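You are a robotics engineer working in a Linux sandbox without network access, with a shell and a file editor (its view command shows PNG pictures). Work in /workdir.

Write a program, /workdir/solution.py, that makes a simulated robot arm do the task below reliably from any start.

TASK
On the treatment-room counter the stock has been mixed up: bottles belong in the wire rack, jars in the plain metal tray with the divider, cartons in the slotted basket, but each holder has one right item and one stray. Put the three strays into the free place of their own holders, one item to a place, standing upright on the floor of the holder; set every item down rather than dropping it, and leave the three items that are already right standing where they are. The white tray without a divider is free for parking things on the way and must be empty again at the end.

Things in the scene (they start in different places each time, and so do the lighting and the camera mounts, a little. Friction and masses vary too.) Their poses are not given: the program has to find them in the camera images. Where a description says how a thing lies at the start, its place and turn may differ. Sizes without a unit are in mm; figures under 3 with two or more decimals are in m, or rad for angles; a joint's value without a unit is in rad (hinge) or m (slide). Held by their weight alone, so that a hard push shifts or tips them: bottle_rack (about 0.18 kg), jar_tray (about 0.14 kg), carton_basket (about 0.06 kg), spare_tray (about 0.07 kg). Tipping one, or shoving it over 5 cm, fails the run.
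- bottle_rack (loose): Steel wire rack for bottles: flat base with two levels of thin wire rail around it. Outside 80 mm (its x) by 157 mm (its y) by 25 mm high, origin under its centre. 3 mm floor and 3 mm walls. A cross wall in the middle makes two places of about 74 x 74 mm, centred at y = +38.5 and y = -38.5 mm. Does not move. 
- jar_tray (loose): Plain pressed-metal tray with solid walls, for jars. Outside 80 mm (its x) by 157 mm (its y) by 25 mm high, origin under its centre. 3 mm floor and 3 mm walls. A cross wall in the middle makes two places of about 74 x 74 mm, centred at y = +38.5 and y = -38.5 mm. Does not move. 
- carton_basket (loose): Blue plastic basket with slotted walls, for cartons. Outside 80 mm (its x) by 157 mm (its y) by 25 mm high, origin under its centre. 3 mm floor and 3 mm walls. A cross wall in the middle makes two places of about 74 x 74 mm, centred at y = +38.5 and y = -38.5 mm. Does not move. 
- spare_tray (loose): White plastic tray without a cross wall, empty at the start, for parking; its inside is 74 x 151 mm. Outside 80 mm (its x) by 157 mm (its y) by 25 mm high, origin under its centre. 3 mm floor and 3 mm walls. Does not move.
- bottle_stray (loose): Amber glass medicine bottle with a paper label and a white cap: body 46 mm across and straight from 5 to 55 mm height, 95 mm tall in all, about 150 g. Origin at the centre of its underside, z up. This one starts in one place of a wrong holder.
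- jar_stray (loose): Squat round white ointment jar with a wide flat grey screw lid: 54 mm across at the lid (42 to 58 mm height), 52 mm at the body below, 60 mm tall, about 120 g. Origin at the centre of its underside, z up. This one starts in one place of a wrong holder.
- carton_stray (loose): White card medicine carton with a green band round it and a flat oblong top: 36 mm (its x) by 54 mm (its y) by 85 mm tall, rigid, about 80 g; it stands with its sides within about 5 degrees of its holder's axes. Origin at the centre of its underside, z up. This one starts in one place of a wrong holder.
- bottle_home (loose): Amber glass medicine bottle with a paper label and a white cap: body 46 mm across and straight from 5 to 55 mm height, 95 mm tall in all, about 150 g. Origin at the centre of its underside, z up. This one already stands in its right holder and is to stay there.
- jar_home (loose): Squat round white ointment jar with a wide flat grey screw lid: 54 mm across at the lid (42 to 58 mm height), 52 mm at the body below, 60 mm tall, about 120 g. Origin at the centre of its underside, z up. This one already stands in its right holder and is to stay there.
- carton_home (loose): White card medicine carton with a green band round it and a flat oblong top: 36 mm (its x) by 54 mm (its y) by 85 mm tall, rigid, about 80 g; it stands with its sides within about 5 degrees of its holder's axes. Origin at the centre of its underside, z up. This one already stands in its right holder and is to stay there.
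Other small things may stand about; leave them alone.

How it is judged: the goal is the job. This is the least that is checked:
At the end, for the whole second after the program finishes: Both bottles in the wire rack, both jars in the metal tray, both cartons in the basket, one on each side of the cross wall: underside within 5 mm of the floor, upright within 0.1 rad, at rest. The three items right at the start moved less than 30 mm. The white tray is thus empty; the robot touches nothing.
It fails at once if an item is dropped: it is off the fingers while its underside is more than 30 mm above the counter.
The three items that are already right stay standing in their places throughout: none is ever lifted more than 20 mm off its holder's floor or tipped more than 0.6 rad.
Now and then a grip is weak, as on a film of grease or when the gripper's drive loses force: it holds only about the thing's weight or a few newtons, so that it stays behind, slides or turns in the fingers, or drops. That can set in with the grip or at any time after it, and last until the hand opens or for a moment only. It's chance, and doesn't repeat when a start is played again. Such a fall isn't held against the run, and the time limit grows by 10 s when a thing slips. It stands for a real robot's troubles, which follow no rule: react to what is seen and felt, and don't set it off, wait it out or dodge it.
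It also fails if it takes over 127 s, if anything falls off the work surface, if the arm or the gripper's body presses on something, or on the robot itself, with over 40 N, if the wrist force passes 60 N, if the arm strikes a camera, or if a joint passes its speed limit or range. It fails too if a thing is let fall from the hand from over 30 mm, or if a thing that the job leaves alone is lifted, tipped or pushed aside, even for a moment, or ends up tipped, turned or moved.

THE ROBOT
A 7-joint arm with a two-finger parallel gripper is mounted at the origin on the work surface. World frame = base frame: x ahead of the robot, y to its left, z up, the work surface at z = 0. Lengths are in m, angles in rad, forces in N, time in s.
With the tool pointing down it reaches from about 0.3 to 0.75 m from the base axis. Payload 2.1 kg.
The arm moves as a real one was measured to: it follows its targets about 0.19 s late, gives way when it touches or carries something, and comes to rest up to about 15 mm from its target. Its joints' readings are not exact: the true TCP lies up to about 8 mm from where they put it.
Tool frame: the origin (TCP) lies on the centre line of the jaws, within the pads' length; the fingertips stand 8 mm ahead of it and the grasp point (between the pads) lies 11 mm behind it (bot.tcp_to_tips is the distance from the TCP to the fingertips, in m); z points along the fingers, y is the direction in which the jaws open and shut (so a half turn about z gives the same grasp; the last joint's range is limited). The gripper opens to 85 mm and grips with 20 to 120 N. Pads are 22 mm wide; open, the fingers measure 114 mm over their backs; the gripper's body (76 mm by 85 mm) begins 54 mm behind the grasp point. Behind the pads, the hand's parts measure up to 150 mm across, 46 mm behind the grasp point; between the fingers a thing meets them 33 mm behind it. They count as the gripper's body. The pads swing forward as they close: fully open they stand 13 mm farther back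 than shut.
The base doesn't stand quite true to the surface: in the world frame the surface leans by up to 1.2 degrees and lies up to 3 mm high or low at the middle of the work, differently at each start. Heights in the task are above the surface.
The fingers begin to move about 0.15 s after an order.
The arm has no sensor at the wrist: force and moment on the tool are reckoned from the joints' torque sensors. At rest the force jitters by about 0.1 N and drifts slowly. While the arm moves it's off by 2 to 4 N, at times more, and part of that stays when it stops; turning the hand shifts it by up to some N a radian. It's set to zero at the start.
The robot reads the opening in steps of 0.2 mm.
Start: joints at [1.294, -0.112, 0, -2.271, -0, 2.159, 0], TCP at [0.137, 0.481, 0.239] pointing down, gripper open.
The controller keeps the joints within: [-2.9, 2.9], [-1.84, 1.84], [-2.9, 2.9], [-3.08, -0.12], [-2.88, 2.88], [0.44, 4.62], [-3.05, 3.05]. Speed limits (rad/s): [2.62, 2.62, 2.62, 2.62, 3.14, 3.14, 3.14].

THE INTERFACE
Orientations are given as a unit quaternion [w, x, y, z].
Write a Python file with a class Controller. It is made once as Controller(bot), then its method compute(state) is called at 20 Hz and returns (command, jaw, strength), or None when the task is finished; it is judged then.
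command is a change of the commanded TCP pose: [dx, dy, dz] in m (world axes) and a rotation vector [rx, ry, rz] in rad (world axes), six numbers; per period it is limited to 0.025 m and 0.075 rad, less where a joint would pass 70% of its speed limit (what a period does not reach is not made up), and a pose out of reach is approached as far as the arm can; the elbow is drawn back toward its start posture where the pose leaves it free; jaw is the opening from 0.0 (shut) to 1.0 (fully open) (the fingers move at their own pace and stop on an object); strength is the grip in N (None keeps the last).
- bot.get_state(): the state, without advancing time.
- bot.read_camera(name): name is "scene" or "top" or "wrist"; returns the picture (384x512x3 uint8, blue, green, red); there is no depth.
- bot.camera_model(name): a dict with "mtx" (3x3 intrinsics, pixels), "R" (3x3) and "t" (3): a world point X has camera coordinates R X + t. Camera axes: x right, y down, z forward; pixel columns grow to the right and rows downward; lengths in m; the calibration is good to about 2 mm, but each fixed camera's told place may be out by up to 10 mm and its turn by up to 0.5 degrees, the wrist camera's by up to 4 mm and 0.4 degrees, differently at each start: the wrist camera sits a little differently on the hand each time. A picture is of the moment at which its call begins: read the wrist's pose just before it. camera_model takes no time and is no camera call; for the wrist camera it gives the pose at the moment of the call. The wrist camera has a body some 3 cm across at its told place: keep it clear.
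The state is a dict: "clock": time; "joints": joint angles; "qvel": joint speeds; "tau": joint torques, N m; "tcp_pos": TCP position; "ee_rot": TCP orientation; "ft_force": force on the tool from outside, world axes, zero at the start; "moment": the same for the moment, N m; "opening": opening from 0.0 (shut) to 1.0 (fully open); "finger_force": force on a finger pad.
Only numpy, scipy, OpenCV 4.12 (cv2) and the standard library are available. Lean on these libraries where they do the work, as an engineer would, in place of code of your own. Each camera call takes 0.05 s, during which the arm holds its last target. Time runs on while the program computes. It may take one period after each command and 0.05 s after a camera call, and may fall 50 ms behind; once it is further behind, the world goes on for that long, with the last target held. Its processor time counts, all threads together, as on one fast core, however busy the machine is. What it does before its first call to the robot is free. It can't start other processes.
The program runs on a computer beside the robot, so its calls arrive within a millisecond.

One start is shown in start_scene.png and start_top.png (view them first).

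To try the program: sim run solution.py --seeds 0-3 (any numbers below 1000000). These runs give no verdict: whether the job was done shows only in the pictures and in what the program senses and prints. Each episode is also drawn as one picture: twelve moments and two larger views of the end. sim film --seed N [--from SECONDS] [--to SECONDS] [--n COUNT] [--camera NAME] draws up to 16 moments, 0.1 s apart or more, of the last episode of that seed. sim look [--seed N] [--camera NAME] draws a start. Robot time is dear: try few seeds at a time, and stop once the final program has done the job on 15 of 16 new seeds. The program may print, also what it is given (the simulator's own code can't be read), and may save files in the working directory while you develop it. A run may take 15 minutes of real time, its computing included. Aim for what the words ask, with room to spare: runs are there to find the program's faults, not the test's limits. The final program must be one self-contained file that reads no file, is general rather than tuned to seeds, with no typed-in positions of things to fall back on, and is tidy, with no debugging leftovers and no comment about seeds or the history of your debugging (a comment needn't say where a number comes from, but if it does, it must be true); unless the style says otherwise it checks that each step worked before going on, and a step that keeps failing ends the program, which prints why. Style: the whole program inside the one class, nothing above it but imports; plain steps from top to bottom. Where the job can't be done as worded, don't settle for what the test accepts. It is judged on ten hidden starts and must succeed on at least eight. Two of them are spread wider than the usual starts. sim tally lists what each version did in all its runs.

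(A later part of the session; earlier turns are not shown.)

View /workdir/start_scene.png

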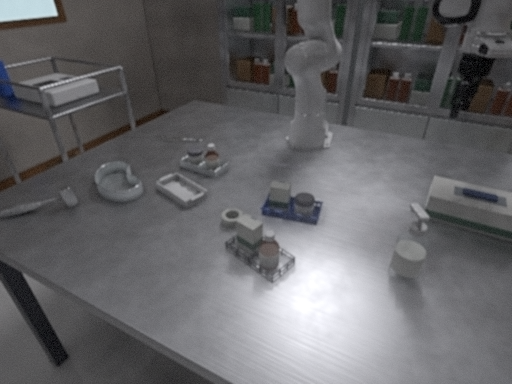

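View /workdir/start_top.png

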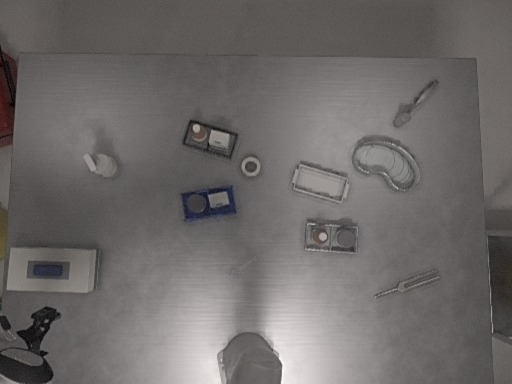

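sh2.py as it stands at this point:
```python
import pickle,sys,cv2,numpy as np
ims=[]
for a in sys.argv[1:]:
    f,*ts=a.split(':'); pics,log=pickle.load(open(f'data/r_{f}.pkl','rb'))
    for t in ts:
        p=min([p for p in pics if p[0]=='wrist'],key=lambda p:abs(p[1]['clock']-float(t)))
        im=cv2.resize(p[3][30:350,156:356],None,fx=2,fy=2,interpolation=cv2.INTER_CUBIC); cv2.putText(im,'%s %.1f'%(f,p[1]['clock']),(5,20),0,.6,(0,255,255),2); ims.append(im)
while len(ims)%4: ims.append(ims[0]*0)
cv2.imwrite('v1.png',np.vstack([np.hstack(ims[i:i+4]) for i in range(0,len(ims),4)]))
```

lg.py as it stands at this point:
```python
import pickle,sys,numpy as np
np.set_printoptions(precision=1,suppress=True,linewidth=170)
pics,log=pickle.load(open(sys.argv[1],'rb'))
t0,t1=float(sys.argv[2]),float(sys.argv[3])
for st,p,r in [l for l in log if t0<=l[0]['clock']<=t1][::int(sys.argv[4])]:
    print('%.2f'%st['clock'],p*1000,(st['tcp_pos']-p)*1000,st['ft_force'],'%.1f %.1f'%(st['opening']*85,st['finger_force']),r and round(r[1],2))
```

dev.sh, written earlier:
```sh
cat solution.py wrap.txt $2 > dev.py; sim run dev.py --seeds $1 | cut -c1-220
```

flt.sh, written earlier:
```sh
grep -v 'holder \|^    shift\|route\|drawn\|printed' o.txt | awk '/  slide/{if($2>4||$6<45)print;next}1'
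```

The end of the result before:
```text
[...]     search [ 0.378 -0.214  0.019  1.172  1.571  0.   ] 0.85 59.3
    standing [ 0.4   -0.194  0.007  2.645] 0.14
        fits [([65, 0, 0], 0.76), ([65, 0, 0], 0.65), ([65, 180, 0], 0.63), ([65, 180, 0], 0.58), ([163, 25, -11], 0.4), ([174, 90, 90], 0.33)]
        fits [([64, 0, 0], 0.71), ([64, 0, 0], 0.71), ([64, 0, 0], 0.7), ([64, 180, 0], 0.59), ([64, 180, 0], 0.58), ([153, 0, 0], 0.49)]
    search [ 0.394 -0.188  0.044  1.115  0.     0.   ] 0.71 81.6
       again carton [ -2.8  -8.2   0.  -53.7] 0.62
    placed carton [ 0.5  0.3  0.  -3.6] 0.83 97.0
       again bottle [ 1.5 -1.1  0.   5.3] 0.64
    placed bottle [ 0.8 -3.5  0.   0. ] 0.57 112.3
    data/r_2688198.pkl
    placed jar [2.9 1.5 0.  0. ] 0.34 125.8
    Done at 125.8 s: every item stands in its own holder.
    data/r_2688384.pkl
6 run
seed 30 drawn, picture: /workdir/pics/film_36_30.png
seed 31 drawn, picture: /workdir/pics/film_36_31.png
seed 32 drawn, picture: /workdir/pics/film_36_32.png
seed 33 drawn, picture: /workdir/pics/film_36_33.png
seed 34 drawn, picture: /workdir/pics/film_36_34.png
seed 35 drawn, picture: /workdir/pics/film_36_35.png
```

```bash
cd /workdir; python3 sh2.py 2657963:58.8:60.4 2673588:60 2672502:17:23.5:72:73:83; python3 lg.py data/r_2672502.pkl 20.5 23.6 2; python3 lg.py data/r_2672502.pkl 75 77.4 3; grep -m3 'contact\|slide' o.txt
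```

View /workdir/v1.png

```text
20.50 [441.5 223.8  95.7] [-10.7   6.1  -5.6] [-0.5  1.2 -1.9] 51.7 52.3 0.0
20.60 [452.9 220.1  95.7] [-21.4   7.8  -5.7] [-1.8  1.7 -1.4] 51.7 52.3 0.0
20.70 [468.2 216.7  95.7] [-33.8   7.5  -4.8] [-2.7  3.7 -2.1] 51.7 52.3 0.0
20.80 [487.2 214.6  95.7] [-46.3   5.4  -1.3] [-0.9  1.8 -3.4] 51.7 52.3 0.0
20.90 [509.1 214.   95.7] [-56.9   2.2   4.1] [-3.3  1.6 -2.4] 51.7 52.3 0.0
21.00 [532.8 215.3  95.8] [-64.7  -2.1   8.9] [-2.   0.7 -0.7] 51.7 52.3 0.0
21.10 [556.8 218.3  95.8] [-69.3  -6.6  11.6] [-3.3  0.1 -0.8] 51.7 52.3 0.0
21.20 [579.7 222.7  95.8] [-70.3 -10.6  11.7] [-4.  -0.5 -2.2] 51.7 52.3 0.0
21.30 [600.3 228.   95.8] [-67.7 -13.8   9.3] [-3.7 -0.6 -0.2] 51.7 52.3 0.0
21.40 [617.5 233.6  95.8] [-61.9 -15.7   5.4] [-3.5 -0.9 -1.2] 51.7 52.3 0.0
21.50 [630.9 238.9  95.9] [-53.8 -16.1   0.7] [-4.7  0.7 -1.8] 51.7 52.3 0.0
21.60 [640.3 243.3  95.9] [-44.4 -14.4  -3.5] [-2.5  0.5 -1.9] 51.7 52.3 0.0
21.70 [645.9 246.2  95.9] [-34.7 -10.9  -6.6] [-1.3 -0.5 -2.2] 51.7 52.3 0.0
21.80 [647.8 247.3  95.9] [-24.7  -6.2  -8.2] [-3.2  0.2 -1.1] 51.7 52.3 0.0
21.90 [647.8 247.3  95.9] [-16.2  -2.2  -8.2] [-2.5 -1.4 -1.3] 51.7 52.3 0.0
22.00 [647.8 247.3  95.9] [-10.9  -0.4  -7. ] [-4.1  0.4 -2.9] 51.7 52.3 0.0
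22.10 [647.8 247.3  95.9] [-8.2 -0.1 -5. ] [-3.7 -0.1 -2.4] 51.7 52.3 0.0
22.20 [647.8 247.3  95.9] [-6.6 -0.5 -3. ] [-3.1 -1.2 -1.8] 51.7 52.3 0.0
22.30 [647.8 247.3  95.9] [-5.3 -0.8 -1.5] [-4.3  0.1 -2.1] 51.7 52.3 0.0
22.40 [647.8 247.3  95.9] [-4.3 -0.9 -0.1] [-3.6  0.2 -2.8] 51.7 52.3 0.0
22.50 [647.8 247.3  95.1] [-3.5 -0.8  2. ] [-3.1 -1.1 -3.2] 51.7 52.3 0.0
22.60 [647.8 247.3  91.7] [-2.7 -0.7  6.4] [-3.1 -2.2 -3.8] 51.7 52.3 0.0
22.70 [647.8 247.3  87.8] [-1.9 -0.5 10.3] [-3.8 -1.1 -3.3] 51.7 52.3 0.0
22.80 [647.8 247.3  84.3] [-1.7 -0.5 11.8] [-2.7 -0.3 -1.7] 51.7 52.3 0.0
22.90 [647.8 247.3  85.7] [-2.  -0.7  6.8] [-1.7  1.   1.6] 51.7 52.3 0.0
23.05 [647.8 247.3  89.6] [-2.6 -0.9 -2.8] [-1.   1.5 -0. ] 51.7 52.3 0.0
23.15 [647.8 247.3 100. ] [ -2.   -0.7 -14.2] [-2.4  0.1 -0. ] 51.7 52.3 0.0
23.25 [647.8 247.3 115.2] [ -0.1  -0.1 -27.5] [-4.2 -1.4 -1.8] 51.7 52.3 0.0
23.35 [647.8 247.3 133.5] [  3.7   1.3 -41. ] [-2.8 -0.9 -3.1] 51.7 52.3 0.0
23.45 [647.8 247.3 153.1] [  6.6   2.2 -51.3] [-3.8 -1.3 -5.2] 51.7 52.3 0.0
23.55 [647.8 247.3 172.3] [  8.2   2.5 -55.3] [-1.9 -0.8 -3.8] 51.7 52.3 0.0
75.00 [ 638.2 -225.2  110.2] [-1.2 -2.7  3.3] [-1.4  1.1 -0.1] 74.0 0.0 0.87
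75.15 [ 638.2 -225.2  110.2] [ 2.2 -3.8  6.4] [-1.9  2.4 -2. ] 74.0 0.0 0.87
75.30 [ 638.2 -225.2  110.2] [ 3.  -3.   6.8] [-1.   2.2 -0.8] 74.0 0.0 0.87
75.45 [ 638.2 -225.2  110.2] [ 3.  -1.6  5.1] [0.3 1.  1. ] 74.0 0.0 0.87
75.60 [ 638.2 -225.2  107.2] [ 2.4 -0.4  5.4] [-0.7  1.3  2. ] 74.0 0.0 0.87
75.75 [ 638.2 -225.2   99.2] [ 1.6  0.2 10.4] [0.8 1.7 1.5] 74.0 0.0 0.87
75.90 [ 638.2 -225.2   88. ] [ 0.2  0.6 17. ] [ 0.3  0.  -0. ] 74.0 0.0 0.87
76.05 [ 638.2 -225.2   75.2] [-0.5  0.5 21.8] [ 0.6  1.  -0. ] 74.0 0.0 0.87
76.20 [ 638.2 -225.2   62.3] [ 0.1  0.1 22.5] [ 0.1  2.4 -0.1] 74.0 0.0 0.87
76.35 [ 638.3 -225.2   55.3] [ 0.9 -0.3 16.4] [-2.3  4.6 22.3] 74.0 9.9 0.87
76.50 [ 638.8 -225.4   62.5] [2.6 0.5 5.4] [-0.   2.5  3.9] 74.0 1.3 0.87
76.65 [ 639.2 -225.6   67.7] [ 3.   1.  -1.1] [-0.4  2.4  4.1] 74.0 1.4 0.87
76.80 [ 639.2 -225.6   67.7] [ 2.9  0.6 -1. ] [0.1 2.6 3.3] 74.0 1.1 0.87
76.95 [ 639.2 -225.6   67.7] [ 2.9  0.5 -1. ] [-0.3  2.4  3.6] 74.0 1.1 0.87
77.10 [ 639.2 -225.6   71.5] [ 2.9  0.5 -4.8] [0.  2.4 4. ] 74.0 1.1 0.87
77.25 [ 639.2 -225.6   88.4] [  3.1   0.3 -21.4] [-0.   2.   1.9] 74.0 0.5 0.87
77.40 [ 639.2 -225.6  113.5] [  4.1  -1.1 -42.9] [ 0.3  2.4 -0.9] 74.0 0.0 0.87
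       slide 0 0.83 0.83 51.7 52.3
       slide 0 0.73 0.73 51.7 52.3
    contact [-2.3 -0.8 46.5] 46.5
```

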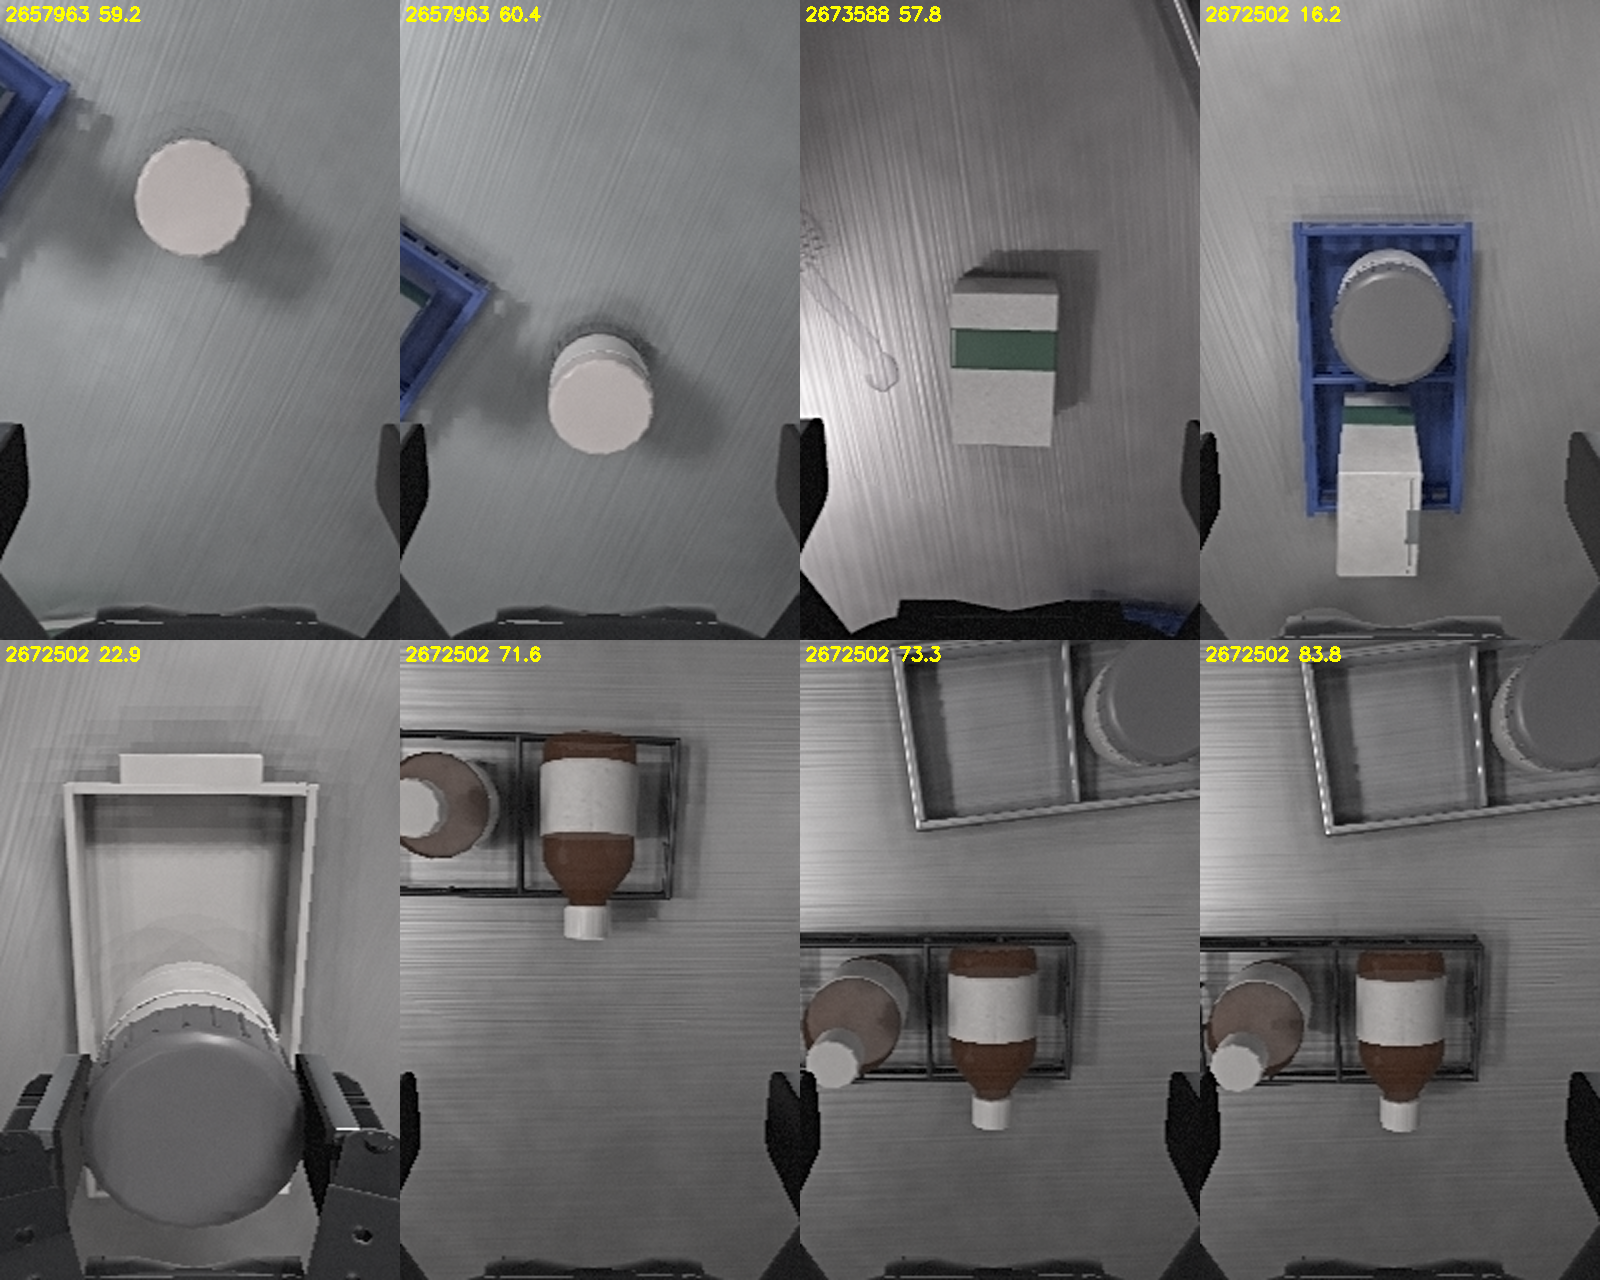

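```bash
cd /workdir; wc -l solution.py; sed -n 1,480p solution.py
```

```bash
cd /workdir; sed -n '481,$p' solution.py
```

```bash
cd /workdir; cat ed.py dev.sh flt.sh wrap.txt inject.txt flip.txt lg.py sh2.py off8.py; ls; ls data | head -80
```

```text
959 solution.py
import itertools
from types import SimpleNamespace

import cv2
import numpy as np
from scipy.spatial.transform import Rotation


class Controller:
    """Sorts the three strays into their own holders, parking one in the white tray.

    The top camera finds the holders roughly. The wrist camera measures holders and
    items by fitting their known outlines to the picture's edges. A pose is
    (x, y, z, yaw), with z the height of what the thing stands on. The steps are
    generators that yield one command per period; job() lists them in order.
    """

    class Failed(Exception):
        """A step kept failing; the text says why."""

    PERIOD = 0.05
    FULL_OPENING = 0.085
    GRIP_FORCE = 50.0
    JAW_ROOM = 0.029
    TRIES = 4
    FLOOR = 0.003
    RIM = 0.025
    PLACE_OFFSET = 0.0385
    # Heights above the counter: of the TCP when looking, of an item's underside when carried.
    HOVER = 0.17
    LOW_CARRY = 0.055
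    HIGH_CARRY = 0.125
    # Per kind of item: its size, and for its grip the TCP's height above its underside
    # and the width that the fingers read. A bottle is held by its cap.
    HEIGHT = {"bottle": 0.095, "jar": 0.060, "carton": 0.085}
    RADIUS = {"bottle": 0.023, "jar": 0.027, "carton": 0.032}
    GRIP_HEIGHT = {"bottle": 0.084, "jar": 0.039, "carton": 0.062}
    GRIP_WIDTH = {"bottle": 0.021, "jar": 0.053, "carton": 0.035}
    CARTON_LENGTH = 0.053
    # For an item lying on its side: how far up its axis it is gripped, and the widths it may have there.
    SIDE_GRIP = {"bottle": 0.043, "jar": 0.041, "carton": 0.060}
    SIDE_WIDTHS = {"bottle": [0.045], "jar": [0.052], "carton": [0.035, 0.053]}
    # Corners (x, z) of an item's section, up its near side and over its top.
    PROFILE = {"bottle": [(-0.023, 0.008), (-0.023, 0.055), (-0.011, 0.078), (-0.011, 0.095), (0.011, 0.095)],
               "jar": [(-0.026, 0.006), (-0.027, 0.058), (0.0, 0.060)],
               "carton": [(-0.027, 0.008), (-0.027, 0.085), (0.0, 0.085)]}
    # The least score of an outline's fit at which the item counts as seen.
    SEEN = {"bottle": 0.26, "jar": 0.27, "carton": 0.38}
    # Per kind of item that a holder is for: its name and the outline of its rim.
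    HOLDER_NAME = {"bottle": "wire rack", "jar": "metal tray", "carton": "basket", None: "white tray"}
    RIM_OF = {"bottle": "rack", "jar": "tray", "carton": "basket", None: "tray"}
    # The plan of the counter that the top picture is resampled to.
    CELL = 0.003
    PLAN_ORIGIN = np.array([0.15, -0.54])
    PLAN_SHAPE = (240, 360)

    def __init__(self, bot):
        cv2.setNumThreads(1)
        self.bot = bot
        self.outlines = self.make_outlines()
        self.camera_shift = np.zeros(3)
        self.holders, self.items = [], []
        self.jaw = 1.0
        self.state, self.pad_forces = None, [0.0] * 3
        self.steps = self.job()

    def compute(self, state):
        self.last_state, self.state = self.state, state
        self.pad_forces = self.pad_forces[1:] + [state["finger_force"]]
        try:
            return next(self.steps, None)
        except self.Failed as reason:
            print(f"Stopped at {state['clock']:.1f} s: {reason}.")
            return None

    # ------------------------------------------------------------------ the job

    def job(self):
        self.start_motion()
        self.calibrate_wrist_camera()
        plan_edges = self.plan_edges()
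        yield from self.survey(self.find_holders_from_above(plan_edges))
        self.level_holders()
        self.name_holders_and_items()
        self.map_holders()
        self.map_clutter(plan_edges)
        while (move := self.next_move()) is not None:
            yield from self.transfer(*move)
        print(f"Done at {self.state['clock']:.1f} s: every item stands in its own holder.")

    def survey(self, candidates):
        """Look at the candidates with the wrist camera until four holders are confirmed."""
        likely, reserve = sorted(candidates[:4], key=lambda pose: -pose[1]), candidates[4:]
        for guess in likely + reserve:
            view = yield from self.look_at(guess, self.heading_for(guess), beyond=0.015)
            fits = {rim: self.fit(view, rim, guess, 0.026, rise=0.012, swing=0.06)
                    for rim in ("tray", "rack", "basket")}
            colours = self.sample(view, view["image"], self.outlines["tray"][0][:, :3], fits["basket"][0][None])
            blue, _, red = np.median(colours, axis=(1, 2))
            rim = "basket" if blue > 1.3 * red else max(("tray", "rack"), key=lambda rim: fits[rim][1])
            pose, score = fits[rim]
            print("holder", rim, np.round(pose, 4), {k: round(float(v[1]), 2) for k, v in fits.items()}, round(blue / red, 2))  # DEV
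            if score > 0.38:
                self.holders.append(SimpleNamespace(pose=pose, rim=rim, view=view, in_doubt=False))
            if len(self.holders) == 4:
                return
        raise self.Failed(f"found only {len(self.holders)} of the four holders")

    def level_holders(self):
        """The counter is flat: put the four measured heights on one gently leaning plane."""
        centres = np.array([holder.pose[:3] for holder in self.holders])
        self.middle = centres.mean(axis=0)
        spread, heights = (centres - self.middle)[:, :2], (centres - self.middle)[:, 2]
        self.slope = np.linalg.solve(spread.T @ spread + 0.1 ** 2 * np.eye(2), spread.T @ heights)
        for holder in self.holders:
            holder.pose, _ = self.fit(holder.view, holder.rim, self.on_counter(holder.pose), 0.004, swing=0.03)

    def name_holders_and_items(self):
        """Choose the arrangement allowed by the task that fits the four pictures best."""
        found = [{(side, kind): self.find_in_place(holder.view, kind, self.place_pose(holder, side))
                  for side in (1, -1) for kind in self.HEIGHT} for holder in self.holders]
        arrangements = []
        for kinds, cycle, sides in itertools.product(
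                itertools.permutations(self.RIM_OF),
                (["bottle", "jar", "carton"], ["bottle", "carton", "jar"]),
                itertools.product((1, -1), repeat=4)):
            contents = [{side: kind, -side: cycle[cycle.index(kind) - 1]} if kind else {}
                        for kind, side in zip(kinds, sides)]
            score = sum(fits[entry][1] for fits, content in zip(found, contents) for entry in content.items())
            score += sum(0.3 * (holder.rim == self.RIM_OF[kind]) for holder, kind in zip(self.holders, kinds))
            arrangements.append((score, kinds, contents))
        _, kinds, contents = max(arrangements, key=lambda arrangement: arrangement[0])
        print("margin", np.round(sorted({round(float(a[0]), 3) for a in arrangements})[-2:], 2), [(k, round(float(f[s, k][1]), 2)) for f, c in zip(found, contents) for s, k in c.items()])  # DEV
        for holder, fits, own_kind, content in zip(self.holders, found, kinds, contents):
            holder.kind, holder.rim = own_kind, self.RIM_OF[own_kind]
            for side, kind in content.items():
                pose, score = fits[side, kind]
                if score < self.SEEN[kind] - 0.05:
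                    raise self.Failed(f"can't make out a {kind} in the {self.HOLDER_NAME[own_kind]}")
                self.items.append(SimpleNamespace(
                    kind=kind, pose=pose, tilt=Rotation.identity(), holder=holder, side=side, misses=0))

    def next_move(self):
        """A stray whose own holder has room goes there; failing that, the squattest is parked.

        An item that slipped has no holder and comes first, wherever it stands.
        """
        own = {holder.kind: holder for holder in self.holders}
        strays = [item for item in self.items if item.holder is None]
        strays = strays or [item for item in self.items if item.holder is not own[item.kind]]
        for item in strays:
            for side in {1, -1} - {other.side for other in self.items if other.holder is own[item.kind]}:
                return item, own[item.kind], side
        return (min(strays, key=lambda item: self.HEIGHT[item.kind]), own[None], 0) if strays else None

    def transfer(self, item, target, side):
        """One try at moving an item; afterwards its record says where it really is."""
        for holder in (target, item.holder):
            if holder and holder.in_doubt:
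                yield from self.measure_again(holder)
        place = self.place_pose(target, side)
        source, item.holder = item.holder, None
        trouble = yield from self.sight(item)
        if not trouble:
            start = self.place_pose(source, item.side) if source and item.side else item.pose
            height, via = self.plan_route(item, start, place)
            trouble = ((yield from self.grip_top(item))
                       or (yield from self.lift(item, start, height))
                       or (yield from self.carry(item, place, height, via))
                       or (yield from self.set_down(item, target, place)))
            yield from self.let_go(item)
            trouble = trouble or (yield from self.check_placed(item, target, side))
        if trouble:
            yield from self.recover(item, trouble)

    def recover(self, item, trouble):
        """Find the item again, and stand it up if it lies on its side."""
        while True:
            if trouble:
                print(f"{self.state['clock']:.1f} s: the {item.kind} {trouble}.")
                item.misses += 1
                if item.misses == self.TRIES:
                    raise self.Failed(f"the {item.kind} could not be moved in {self.TRIES} tries")
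            if not (yield from self.find_standing(item)):
                yield from self.search(item)
            if item.tilt.magnitude() < np.radians(50):
                return
            trouble = yield from self.stand_up(item)

    # ------------------------------------------------------------------ the steps of a transfer
    # Those that can go wrong return what went wrong, or None.

    def sight(self, item):
        """Measure a standing item from above, with the hand turned as it will grip."""
        self.last_seen = item.pose
        view = yield from self.look_at(item.pose, self.heading_for(self.choose_grip(item)))
        if item.tilt.magnitude() > 0:
            return None
        pose, score = self.fit(view, item.kind, item.pose, 0.012, swing=0.06 * (item.kind == "carton"))
        print("sight", item.kind, np.round(pose, 3), np.round(1000 * (pose - item.pose), 1), round(score, 2), round(self.state["clock"], 1))  # DEV
        if score < self.SEEN[item.kind] - 0.05:
            return "is not where it was seen"
        item.pose = pose

    def grip_top(self, item):
        turn = item.tilt * self.down(self.nearest_heading(item.pose + [0, 0, 0, item.grip_turn]))
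        at_grip = item.pose[:3] + item.tilt.apply([0, 0, self.GRIP_HEIGHT[item.kind]])
        run_up = self.HEIGHT[item.kind] + 0.03 - self.GRIP_HEIGHT[item.kind]
        if not (yield from self.reach(item, at_grip, turn, run_up)):
            return "could not be reached"
        yield from self.set_jaw(0.0)
        if not self.has_caught(item):
            return "was not caught"
        item.profile = self.side_profiles(item)[0]

    def reach(self, item, at_grip, turn, run_up):
        """Open the hand and advance along the fingers; False if they meet something."""
        self.jaw = (item.width + self.JAW_ROOM) / self.FULL_OPENING
        yield from self.move(at_grip - turn.apply([0, 0, run_up]), turn)
        yield from self.settle(0.004)
        at_rest = self.state["ft_force"][2]
        blocked = lambda: self.state["ft_force"][2] - at_rest > 9
        if (yield from self.move(at_grip, turn, speed=0.09, until=blocked)) or (yield from self.settle(0.002, blocked)):
            yield from self.move(self.state["tcp_pos"] - [0, 0, 0.004], turn, correct=False)
            return False
        return True

    def lift(self, item, start, height):
        """Rise to carrying height, drawing away from the walls towards the place's centre."""
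        gripped = self.position
        top = self.on_counter(start)[:3] + [0, 0, height + self.GRIP_HEIGHT[item.kind]]
        failing = lambda: self.grip_is_weak() or not self.holds(item)
        if not (yield from self.move(top, self.turn, speed=0.15, until=failing)):
            yield from self.settle(0.008, failing)
        if not self.holds(item):
            return "slipped from the fingers on lifting"
        if self.grip_is_weak() or self.slide(item) > 0.008:
            yield from self.lower(item, gripped[2])
            return "was held too weakly on lifting"

    def carry(self, item, place, height, via):
        """Follow the route; if the grip weakens, set the item down on bare counter rather than go on."""
        above = self.on_counter(place)[:3] + [0, 0, height + self.GRIP_HEIGHT[item.kind]]
        turn = self.down(self.heading_for(place))
        failing = lambda: not self.holds(item) or self.grip_is_weak() and self.is_bare(self.position, item)
        cut_short = yield from self.move(above, turn, speed=0.25, via=via, until=failing)
        if self.holds(item):
            yield from self.settle(0.004, lambda: not self.holds(item))
        if not self.holds(item):
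            return "slipped from the fingers on the way"
        if cut_short:
            yield from self.lower(item, self.on_counter(np.r_[self.position, 0])[2] + self.GRIP_HEIGHT[item.kind])
            return "was held too weakly on the way"

    def set_down(self, item, target, place):
        """Lower the item onto the holder's floor; if it stops higher up, take it to bare counter instead."""
        seated = place[2] + self.GRIP_HEIGHT[item.kind]
        if not (yield from self.lower(item, seated)):
            return "slipped from the fingers on lowering"
        height = self.state["tcp_pos"][2] - seated - self.slide(item)
        print("contact", np.round(1000 * (self.state["tcp_pos"] - np.r_[place[:2], seated]), 1), round(height * 1000, 1))  # DEV
        if height < 0.014:
            return None
        target.in_doubt = True
        spot = self.clear_spot(item)[:3] + [0, 0, self.GRIP_HEIGHT[item.kind]]
        yield from self.move(self.position + [0, 0, self.HIGH_CARRY], self.turn, speed=0.2)
        yield from self.move(spot + [0, 0, self.HIGH_CARRY + 0.02], self.turn, speed=0.25)
        yield from self.settle(0.005)
        yield from self.lower(item, spot[2])
        return f"met something above the floor of the {self.HOLDER_NAME[target.kind]}"

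    def lower(self, item, seated):
        """Go down until the item is felt to stand; False if it left the fingers first.

        A weak grip yields without much force, so the hand stops a little below its expected height anyway.
        """
        forces, speed = [], 0.0
        while self.holds(item):
            forces.append(self.state["ft_force"][2])
            left = self.state["tcp_pos"][2] - seated
            if left < -0.008 or np.mean(forces[-2:]) - np.median(forces) > 4.5:
                yield self.command(self.position + [0, 0, 0.003], self.turn, correct=False)
                return True
            speed = min(speed + 0.015, np.clip(2 * (left - 0.035), 0.028, 0.1))
            yield self.command(self.position - [0, 0, speed * self.PERIOD], self.turn)
        return False

    def let_go(self, item):
        """Open the hand where it is, back off along the fingers and rise clear."""
        self.last_seen = self.on_counter(np.r_[self.state["tcp_pos"], self.heading() + np.pi / 2 - item.grip_turn])
        yield from self.set_jaw((item.width + self.JAW_ROOM) / self.FULL_OPENING)
        back = self.turn.apply([0, 0, -1])
        if back[2] < 0.98:
            yield from self.move(self.position + 0.08 * back, self.turn, speed=0.2)
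        hover = max(self.position[2], self.last_seen[2] + self.HOVER)
        yield from self.move(np.r_[self.position[:2], hover], self.down(self.heading()), speed=0.25)
        self.jaw = 1.0

    def check_placed(self, item, target, side):
        view = yield from self.look()
        place = self.place_pose(target, side)
        pose, score = self.find_in_place(view, item.kind, place)
        print("placed", item.kind, np.round(1000 * (pose - place), 1), round(score, 2), round(self.state["clock"], 1))  # DEV
        if score < self.SEEN[item.kind]:
            return f"is not seen standing in the {self.HOLDER_NAME[target.kind]}"
        item.pose, item.tilt, item.holder, item.side = pose, Rotation.identity(), target, side

    def has_caught(self, item):
        return abs(self.gap() - item.width) < 0.005

    def holds(self, item):
        return self.gap() > item.width - 0.009

    def grip_is_weak(self):
        return max(self.pad_forces) < 0.3 * self.GRIP_FORCE

    def side_profiles(self, item):
        """The pattern up the held item's near side and over its top, for each slide in whole mm."""
        view = self.wrist_view()
        x, z = np.transpose(self.PROFILE[item.kind])
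        along = np.linspace(0, len(x) - 1, 120)
        x, z = (np.interp(along, range(len(x)), corners) for corners in (x, z))
        in_tool = np.array([[np.c_[x, np.full_like(x, y), self.GRIP_HEIGHT[item.kind] - z + slide]
                             for y in np.linspace(-0.006, 0.006, 5)] for slide in np.arange(30) / 1000])
        pixels = self.project(view, in_tool @ view["turn"].as_matrix().T + view["tcp"]).reshape(30, -1, 2)
        profiles = np.tanh(cv2.remap(view["coarse"][0], pixels, None, cv2.INTER_LINEAR)[..., 1] / 0.03)
        return profiles / np.linalg.norm(profiles, axis=1, keepdims=True)

    def slide(self, item):
        """How far the item has slid down in the fingers since it was gripped."""
        likeness = self.side_profiles(item) @ item.profile
        print("   slide", likeness.argmax(), round(likeness[0], 2), round(likeness.max(), 2), round(self.gap() * 1000, 1), round(self.state["finger_force"], 1))  # DEV
        return likeness.argmax() / 1000 if likeness.max() > max(0.4, likeness[0] + 0.2) else 0.0

    # ------------------------------------------------------------------ after a slip

    def measure_again(self, holder):
        """Measure a holder that a falling item may have pushed, and the items in it."""
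        view = yield from self.look_at(holder.pose, self.heading_for(holder.pose), beyond=0.015)
        pose, score = self.fit(view, holder.rim, holder.pose, 0.044, swing=0.42)
        print("   again", holder.kind, np.round((pose - holder.pose) * 1000, 1), round(score, 2))  # DEV
        if score < 0.28:
            raise self.Failed(f"the {self.HOLDER_NAME[holder.kind]} is no longer to be seen")
        holder.pose, holder.in_doubt = pose, False
        self.map_holders()
        for item in self.items:
            if item.holder is holder:
                item.pose, _ = self.find_in_place(view, item.kind, self.place_pose(holder, item.side))

    def find_standing(self, item):
        """True if the item stands where it left the hand, with nothing there to lean on."""
        guess = self.on_counter(self.last_seen)
        over_place = any(np.linalg.norm(self.place_pose(holder, side)[:2] - guess[:2]) < 0.012
                         for holder in self.holders for side in ((1, -1) if holder.kind else (0,)))
        if not (over_place or self.is_bare(guess, item)):
            return False
        guess[2] += self.FLOOR * over_place
        view = yield from self.look_at(guess, self.heading())
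        pose, score = self.fit(view, item.kind, guess, 0.02, swing=0.15 * (item.kind == "carton"))
        print("standing", np.round(pose, 3), round(score, 2))  # DEV
        item.pose, item.tilt = pose, Rotation.identity()
        return score > self.SEEN[item.kind] + 0.1

    def search(self, item, near=False):
        """Find the item, however it lies: roughly from high up, unless it should be near, then from two sides."""
        centre, heading = self.on_counter(self.last_seen), self.heading()
        for holder in self.holders:
            holder.in_doubt |= not near and np.linalg.norm(holder.pose[:2] - centre[:2]) < 0.18
        for wide in (not near, True):
            if wide:
                view = yield from self.look_at(centre + [0, 0, 0.08, 0], heading, beyond=0.03)
                pose, _ = self.fit_fallen([view], item, centre, 0.18)
                centre = self.on_counter(pose[:4] + [0, 0, 0, np.pi / 2])
                if not 0.27 < np.linalg.norm(centre[:2]) < 0.78:
                    raise self.Failed(f"the {item.kind} has got out of reach")
                heading = self.heading_for(centre) if np.sin(pose[4]) > 0.7 else heading
            views = []
            for beyond in (0.05, -0.055):
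                views.append((yield from self.look_at(centre + [0, 0, 0.02, 0], heading, beyond)))
            pose, score = self.fit_fallen(views, item, centre, 0.024)
            print("search", np.round(pose, 3), round(score, 2), round(self.state["clock"], 1))  # DEV
            if score > 0.45:
                break
        else:
            raise self.Failed(f"the {item.kind} is not to be seen near where it slipped")
        yaw, pitch, roll = pose[3:]
        item.tilt = Rotation.from_euler("ZYZ", [yaw, pitch, -yaw]) if pitch else Rotation.identity()
        underside = pose[:3] - item.tilt.apply([0, 0, self.HEIGHT[item.kind] / 2])
        item.pose = np.r_[underside, (yaw + (roll if item.kind == "carton" else np.pi / 2)) % np.pi]

    def stand_up(self, item):
        """Lay the item on clear counter; there grip it at a slant and turn it upright.

        Swinging the hand from one slant to the other gives a quarter turn, so the same
        motion first lays down an item that stands on its head.
        """
        spot = self.clear_spot(item)
        along = np.array([np.cos(spot[3]), np.sin(spot[3]), 0])
        slanted = lambda heading, way: self.down(heading) * Rotation.from_euler("y", way * np.pi / 4)
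        axis = item.tilt.apply([0, 0, 1])
        if axis[2] < -0.7:
            turn, end = slanted(self.roomiest_slant(item), -1), slanted(spot[3], 1)
        else:
            lie = np.arctan2(axis[1], axis[0])
            turn = self.down(self.nearest_heading(np.r_[item.pose[:3], lie + np.pi / 2]))
            end = Rotation.from_euler("z", spot[3] - lie) * turn
        trouble = yield from self.turn_over(item, turn, end, spot, along)
        if trouble:
            return trouble
        yield from self.search(item, near=True)
        axis = item.tilt.apply([0, 0, 1])
        if axis @ along < 0.8 or np.linalg.norm(item.pose[:2] - spot[:2]) > 0.1:
            return "did not stay as it was laid"
        turn = slanted(np.arctan2(axis[1], axis[0]), -1)
        return (yield from self.turn_over(item, turn, slanted(spot[3], 1), spot, np.array([0.0, 0.0, 1.0])))

    def turn_over(self, item, turn, end, spot, new_axis):
        """Grip the item by its sides, turn the hand about to the end turn, and set it down with its axis as given."""
        axis, up = item.tilt.apply([0, 0, 1]), self.SIDE_GRIP[item.kind]
        if axis[2] < -0.7:
            up = self.HEIGHT[item.kind] - up
        own_x = item.tilt.apply([np.cos(item.pose[3]), np.sin(item.pose[3]), 0])
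        widths = self.SIDE_WIDTHS[item.kind][::1 if abs(own_x @ turn.apply([0, 1, 0])) > 0.7 else -1]
        item.width, item.grip_turn = widths[0], 0.0
        on_axis = item.pose[:3] + up * axis
        at_grip = np.r_[on_axis[:2], max(on_axis[2] + 0.003, self.on_counter(np.r_[on_axis, 0])[2] + 0.021)]
        change = end * turn.inv()
        change = Rotation.align_vectors(new_axis, change.apply(axis))[0] * change
        clear = np.array([0, 0, 0.05 if new_axis[2] else self.HIGH_CARRY])
        lost = lambda: not self.holds(item)

        # A rim may stop the fingers a little short and still leave them enough to grip.
        reached = yield from self.reach(item, at_grip, turn, 0.07)
        if reached or self.state["tcp_pos"][2] < on_axis[2] + 0.009:
            yield from self.set_jaw(0.0)
        at_grip = self.state["tcp_pos"]
        rest = spot[:3] + [0, 0, up if new_axis[2] else widths[-1] / 2] + change.apply(at_grip - on_axis)
        trouble = None
        if not self.has_caught(item):
            trouble = "was not caught where it lay"
        elif ((yield from self.move(at_grip + clear, turn, speed=0.15, until=lost))
              or (yield from self.move(rest + clear, change * turn, speed=0.25, until=lost))
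              or (yield from self.settle(0.005, lost))
              or not (yield from self.lower(item, rest[2]))):
            trouble = "slipped from the fingers on being turned"
        yield from self.let_go(item)
        return trouble

    def roomiest_slant(self, item):
        """The direction in which the hand has most room to lean over an item that stands on its head."""
        own_y = item.tilt.apply([-np.sin(item.pose[3]), np.cos(item.pose[3]), 0])
        yaws = np.arctan2(own_y[1], own_y[0]) + np.radians(np.arange(0, 360, 90 if item.kind == "carton" else 15))
        yaws = (yaws + np.pi) % (2 * np.pi) - np.pi
        leans, centre = np.c_[np.cos(yaws), np.sin(yaws)], item.pose[:2]
        hand = self.clearance(centre + np.array([0.03, 0.06, 0.09])[:, None, None] * leans, item).min(axis=0)
        tips = self.room_at(centre + np.array([0.04, -0.04])[:, None, None] * (leans @ [[0, 1], [-1, 0]]), item).min(axis=(0, 1))
        wrist = np.linalg.norm(centre + 0.2 * leans, axis=1)
        possible = (wrist > 0.28) & (wrist < 0.74) & (abs(yaws - np.arctan2(centre[1], centre[0])) < 2.5)
        return yaws[np.argmax(np.minimum(hand, 0.08) + np.minimum(tips, 0) + possible - 0.003 * abs(yaws - self.heading()))]

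    def clear_spot(self, item):
        """The bare spot, and direction across the arm, with most room for the slanted hand."""
        reach, bearing, side = (grid.ravel() for grid in np.meshgrid(
            np.arange(0.36, 0.71, 0.01), np.arange(-0.6, 0.61, 0.03), (1, -1)))
        spots = np.c_[reach * np.cos(bearing), reach * np.sin(bearing)]
        yaws = bearing + side * np.pi / 2
        along = np.c_[np.cos(yaws), np.sin(yaws)]
        rooms = self.room_at(spots + np.linspace(-0.15, 0.1, 11)[:, None, None] * along, item)
        room = np.min([rooms[0, 4:9].min(axis=0) - 0.02, rooms[1].min(axis=0) - 0.02, rooms[2].min(axis=0) - 0.04], axis=0)
        merit = np.minimum(room, 0.025) - 0.04 * np.linalg.norm(spots - item.pose[:2], axis=1) - (abs(spots[:, 1]) > 0.28)
        best = merit.argmax()
        print("spot", np.round(spots[best], 3), round(yaws[best], 2), round(room[best], 3))  # DEV
        if room[best] < -0.015:
            raise self.Failed(f"there is no room to stand the {item.kind} up")
        return self.on_counter(np.r_[spots[best], 0, yaws[best]])

    # ------------------------------------------------------------------ geometry and routes

    def on_counter(self, pose):
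        return np.r_[pose[:2], self.middle[2] + self.slope @ (pose[:2] - self.middle[:2]), pose[3]]
```

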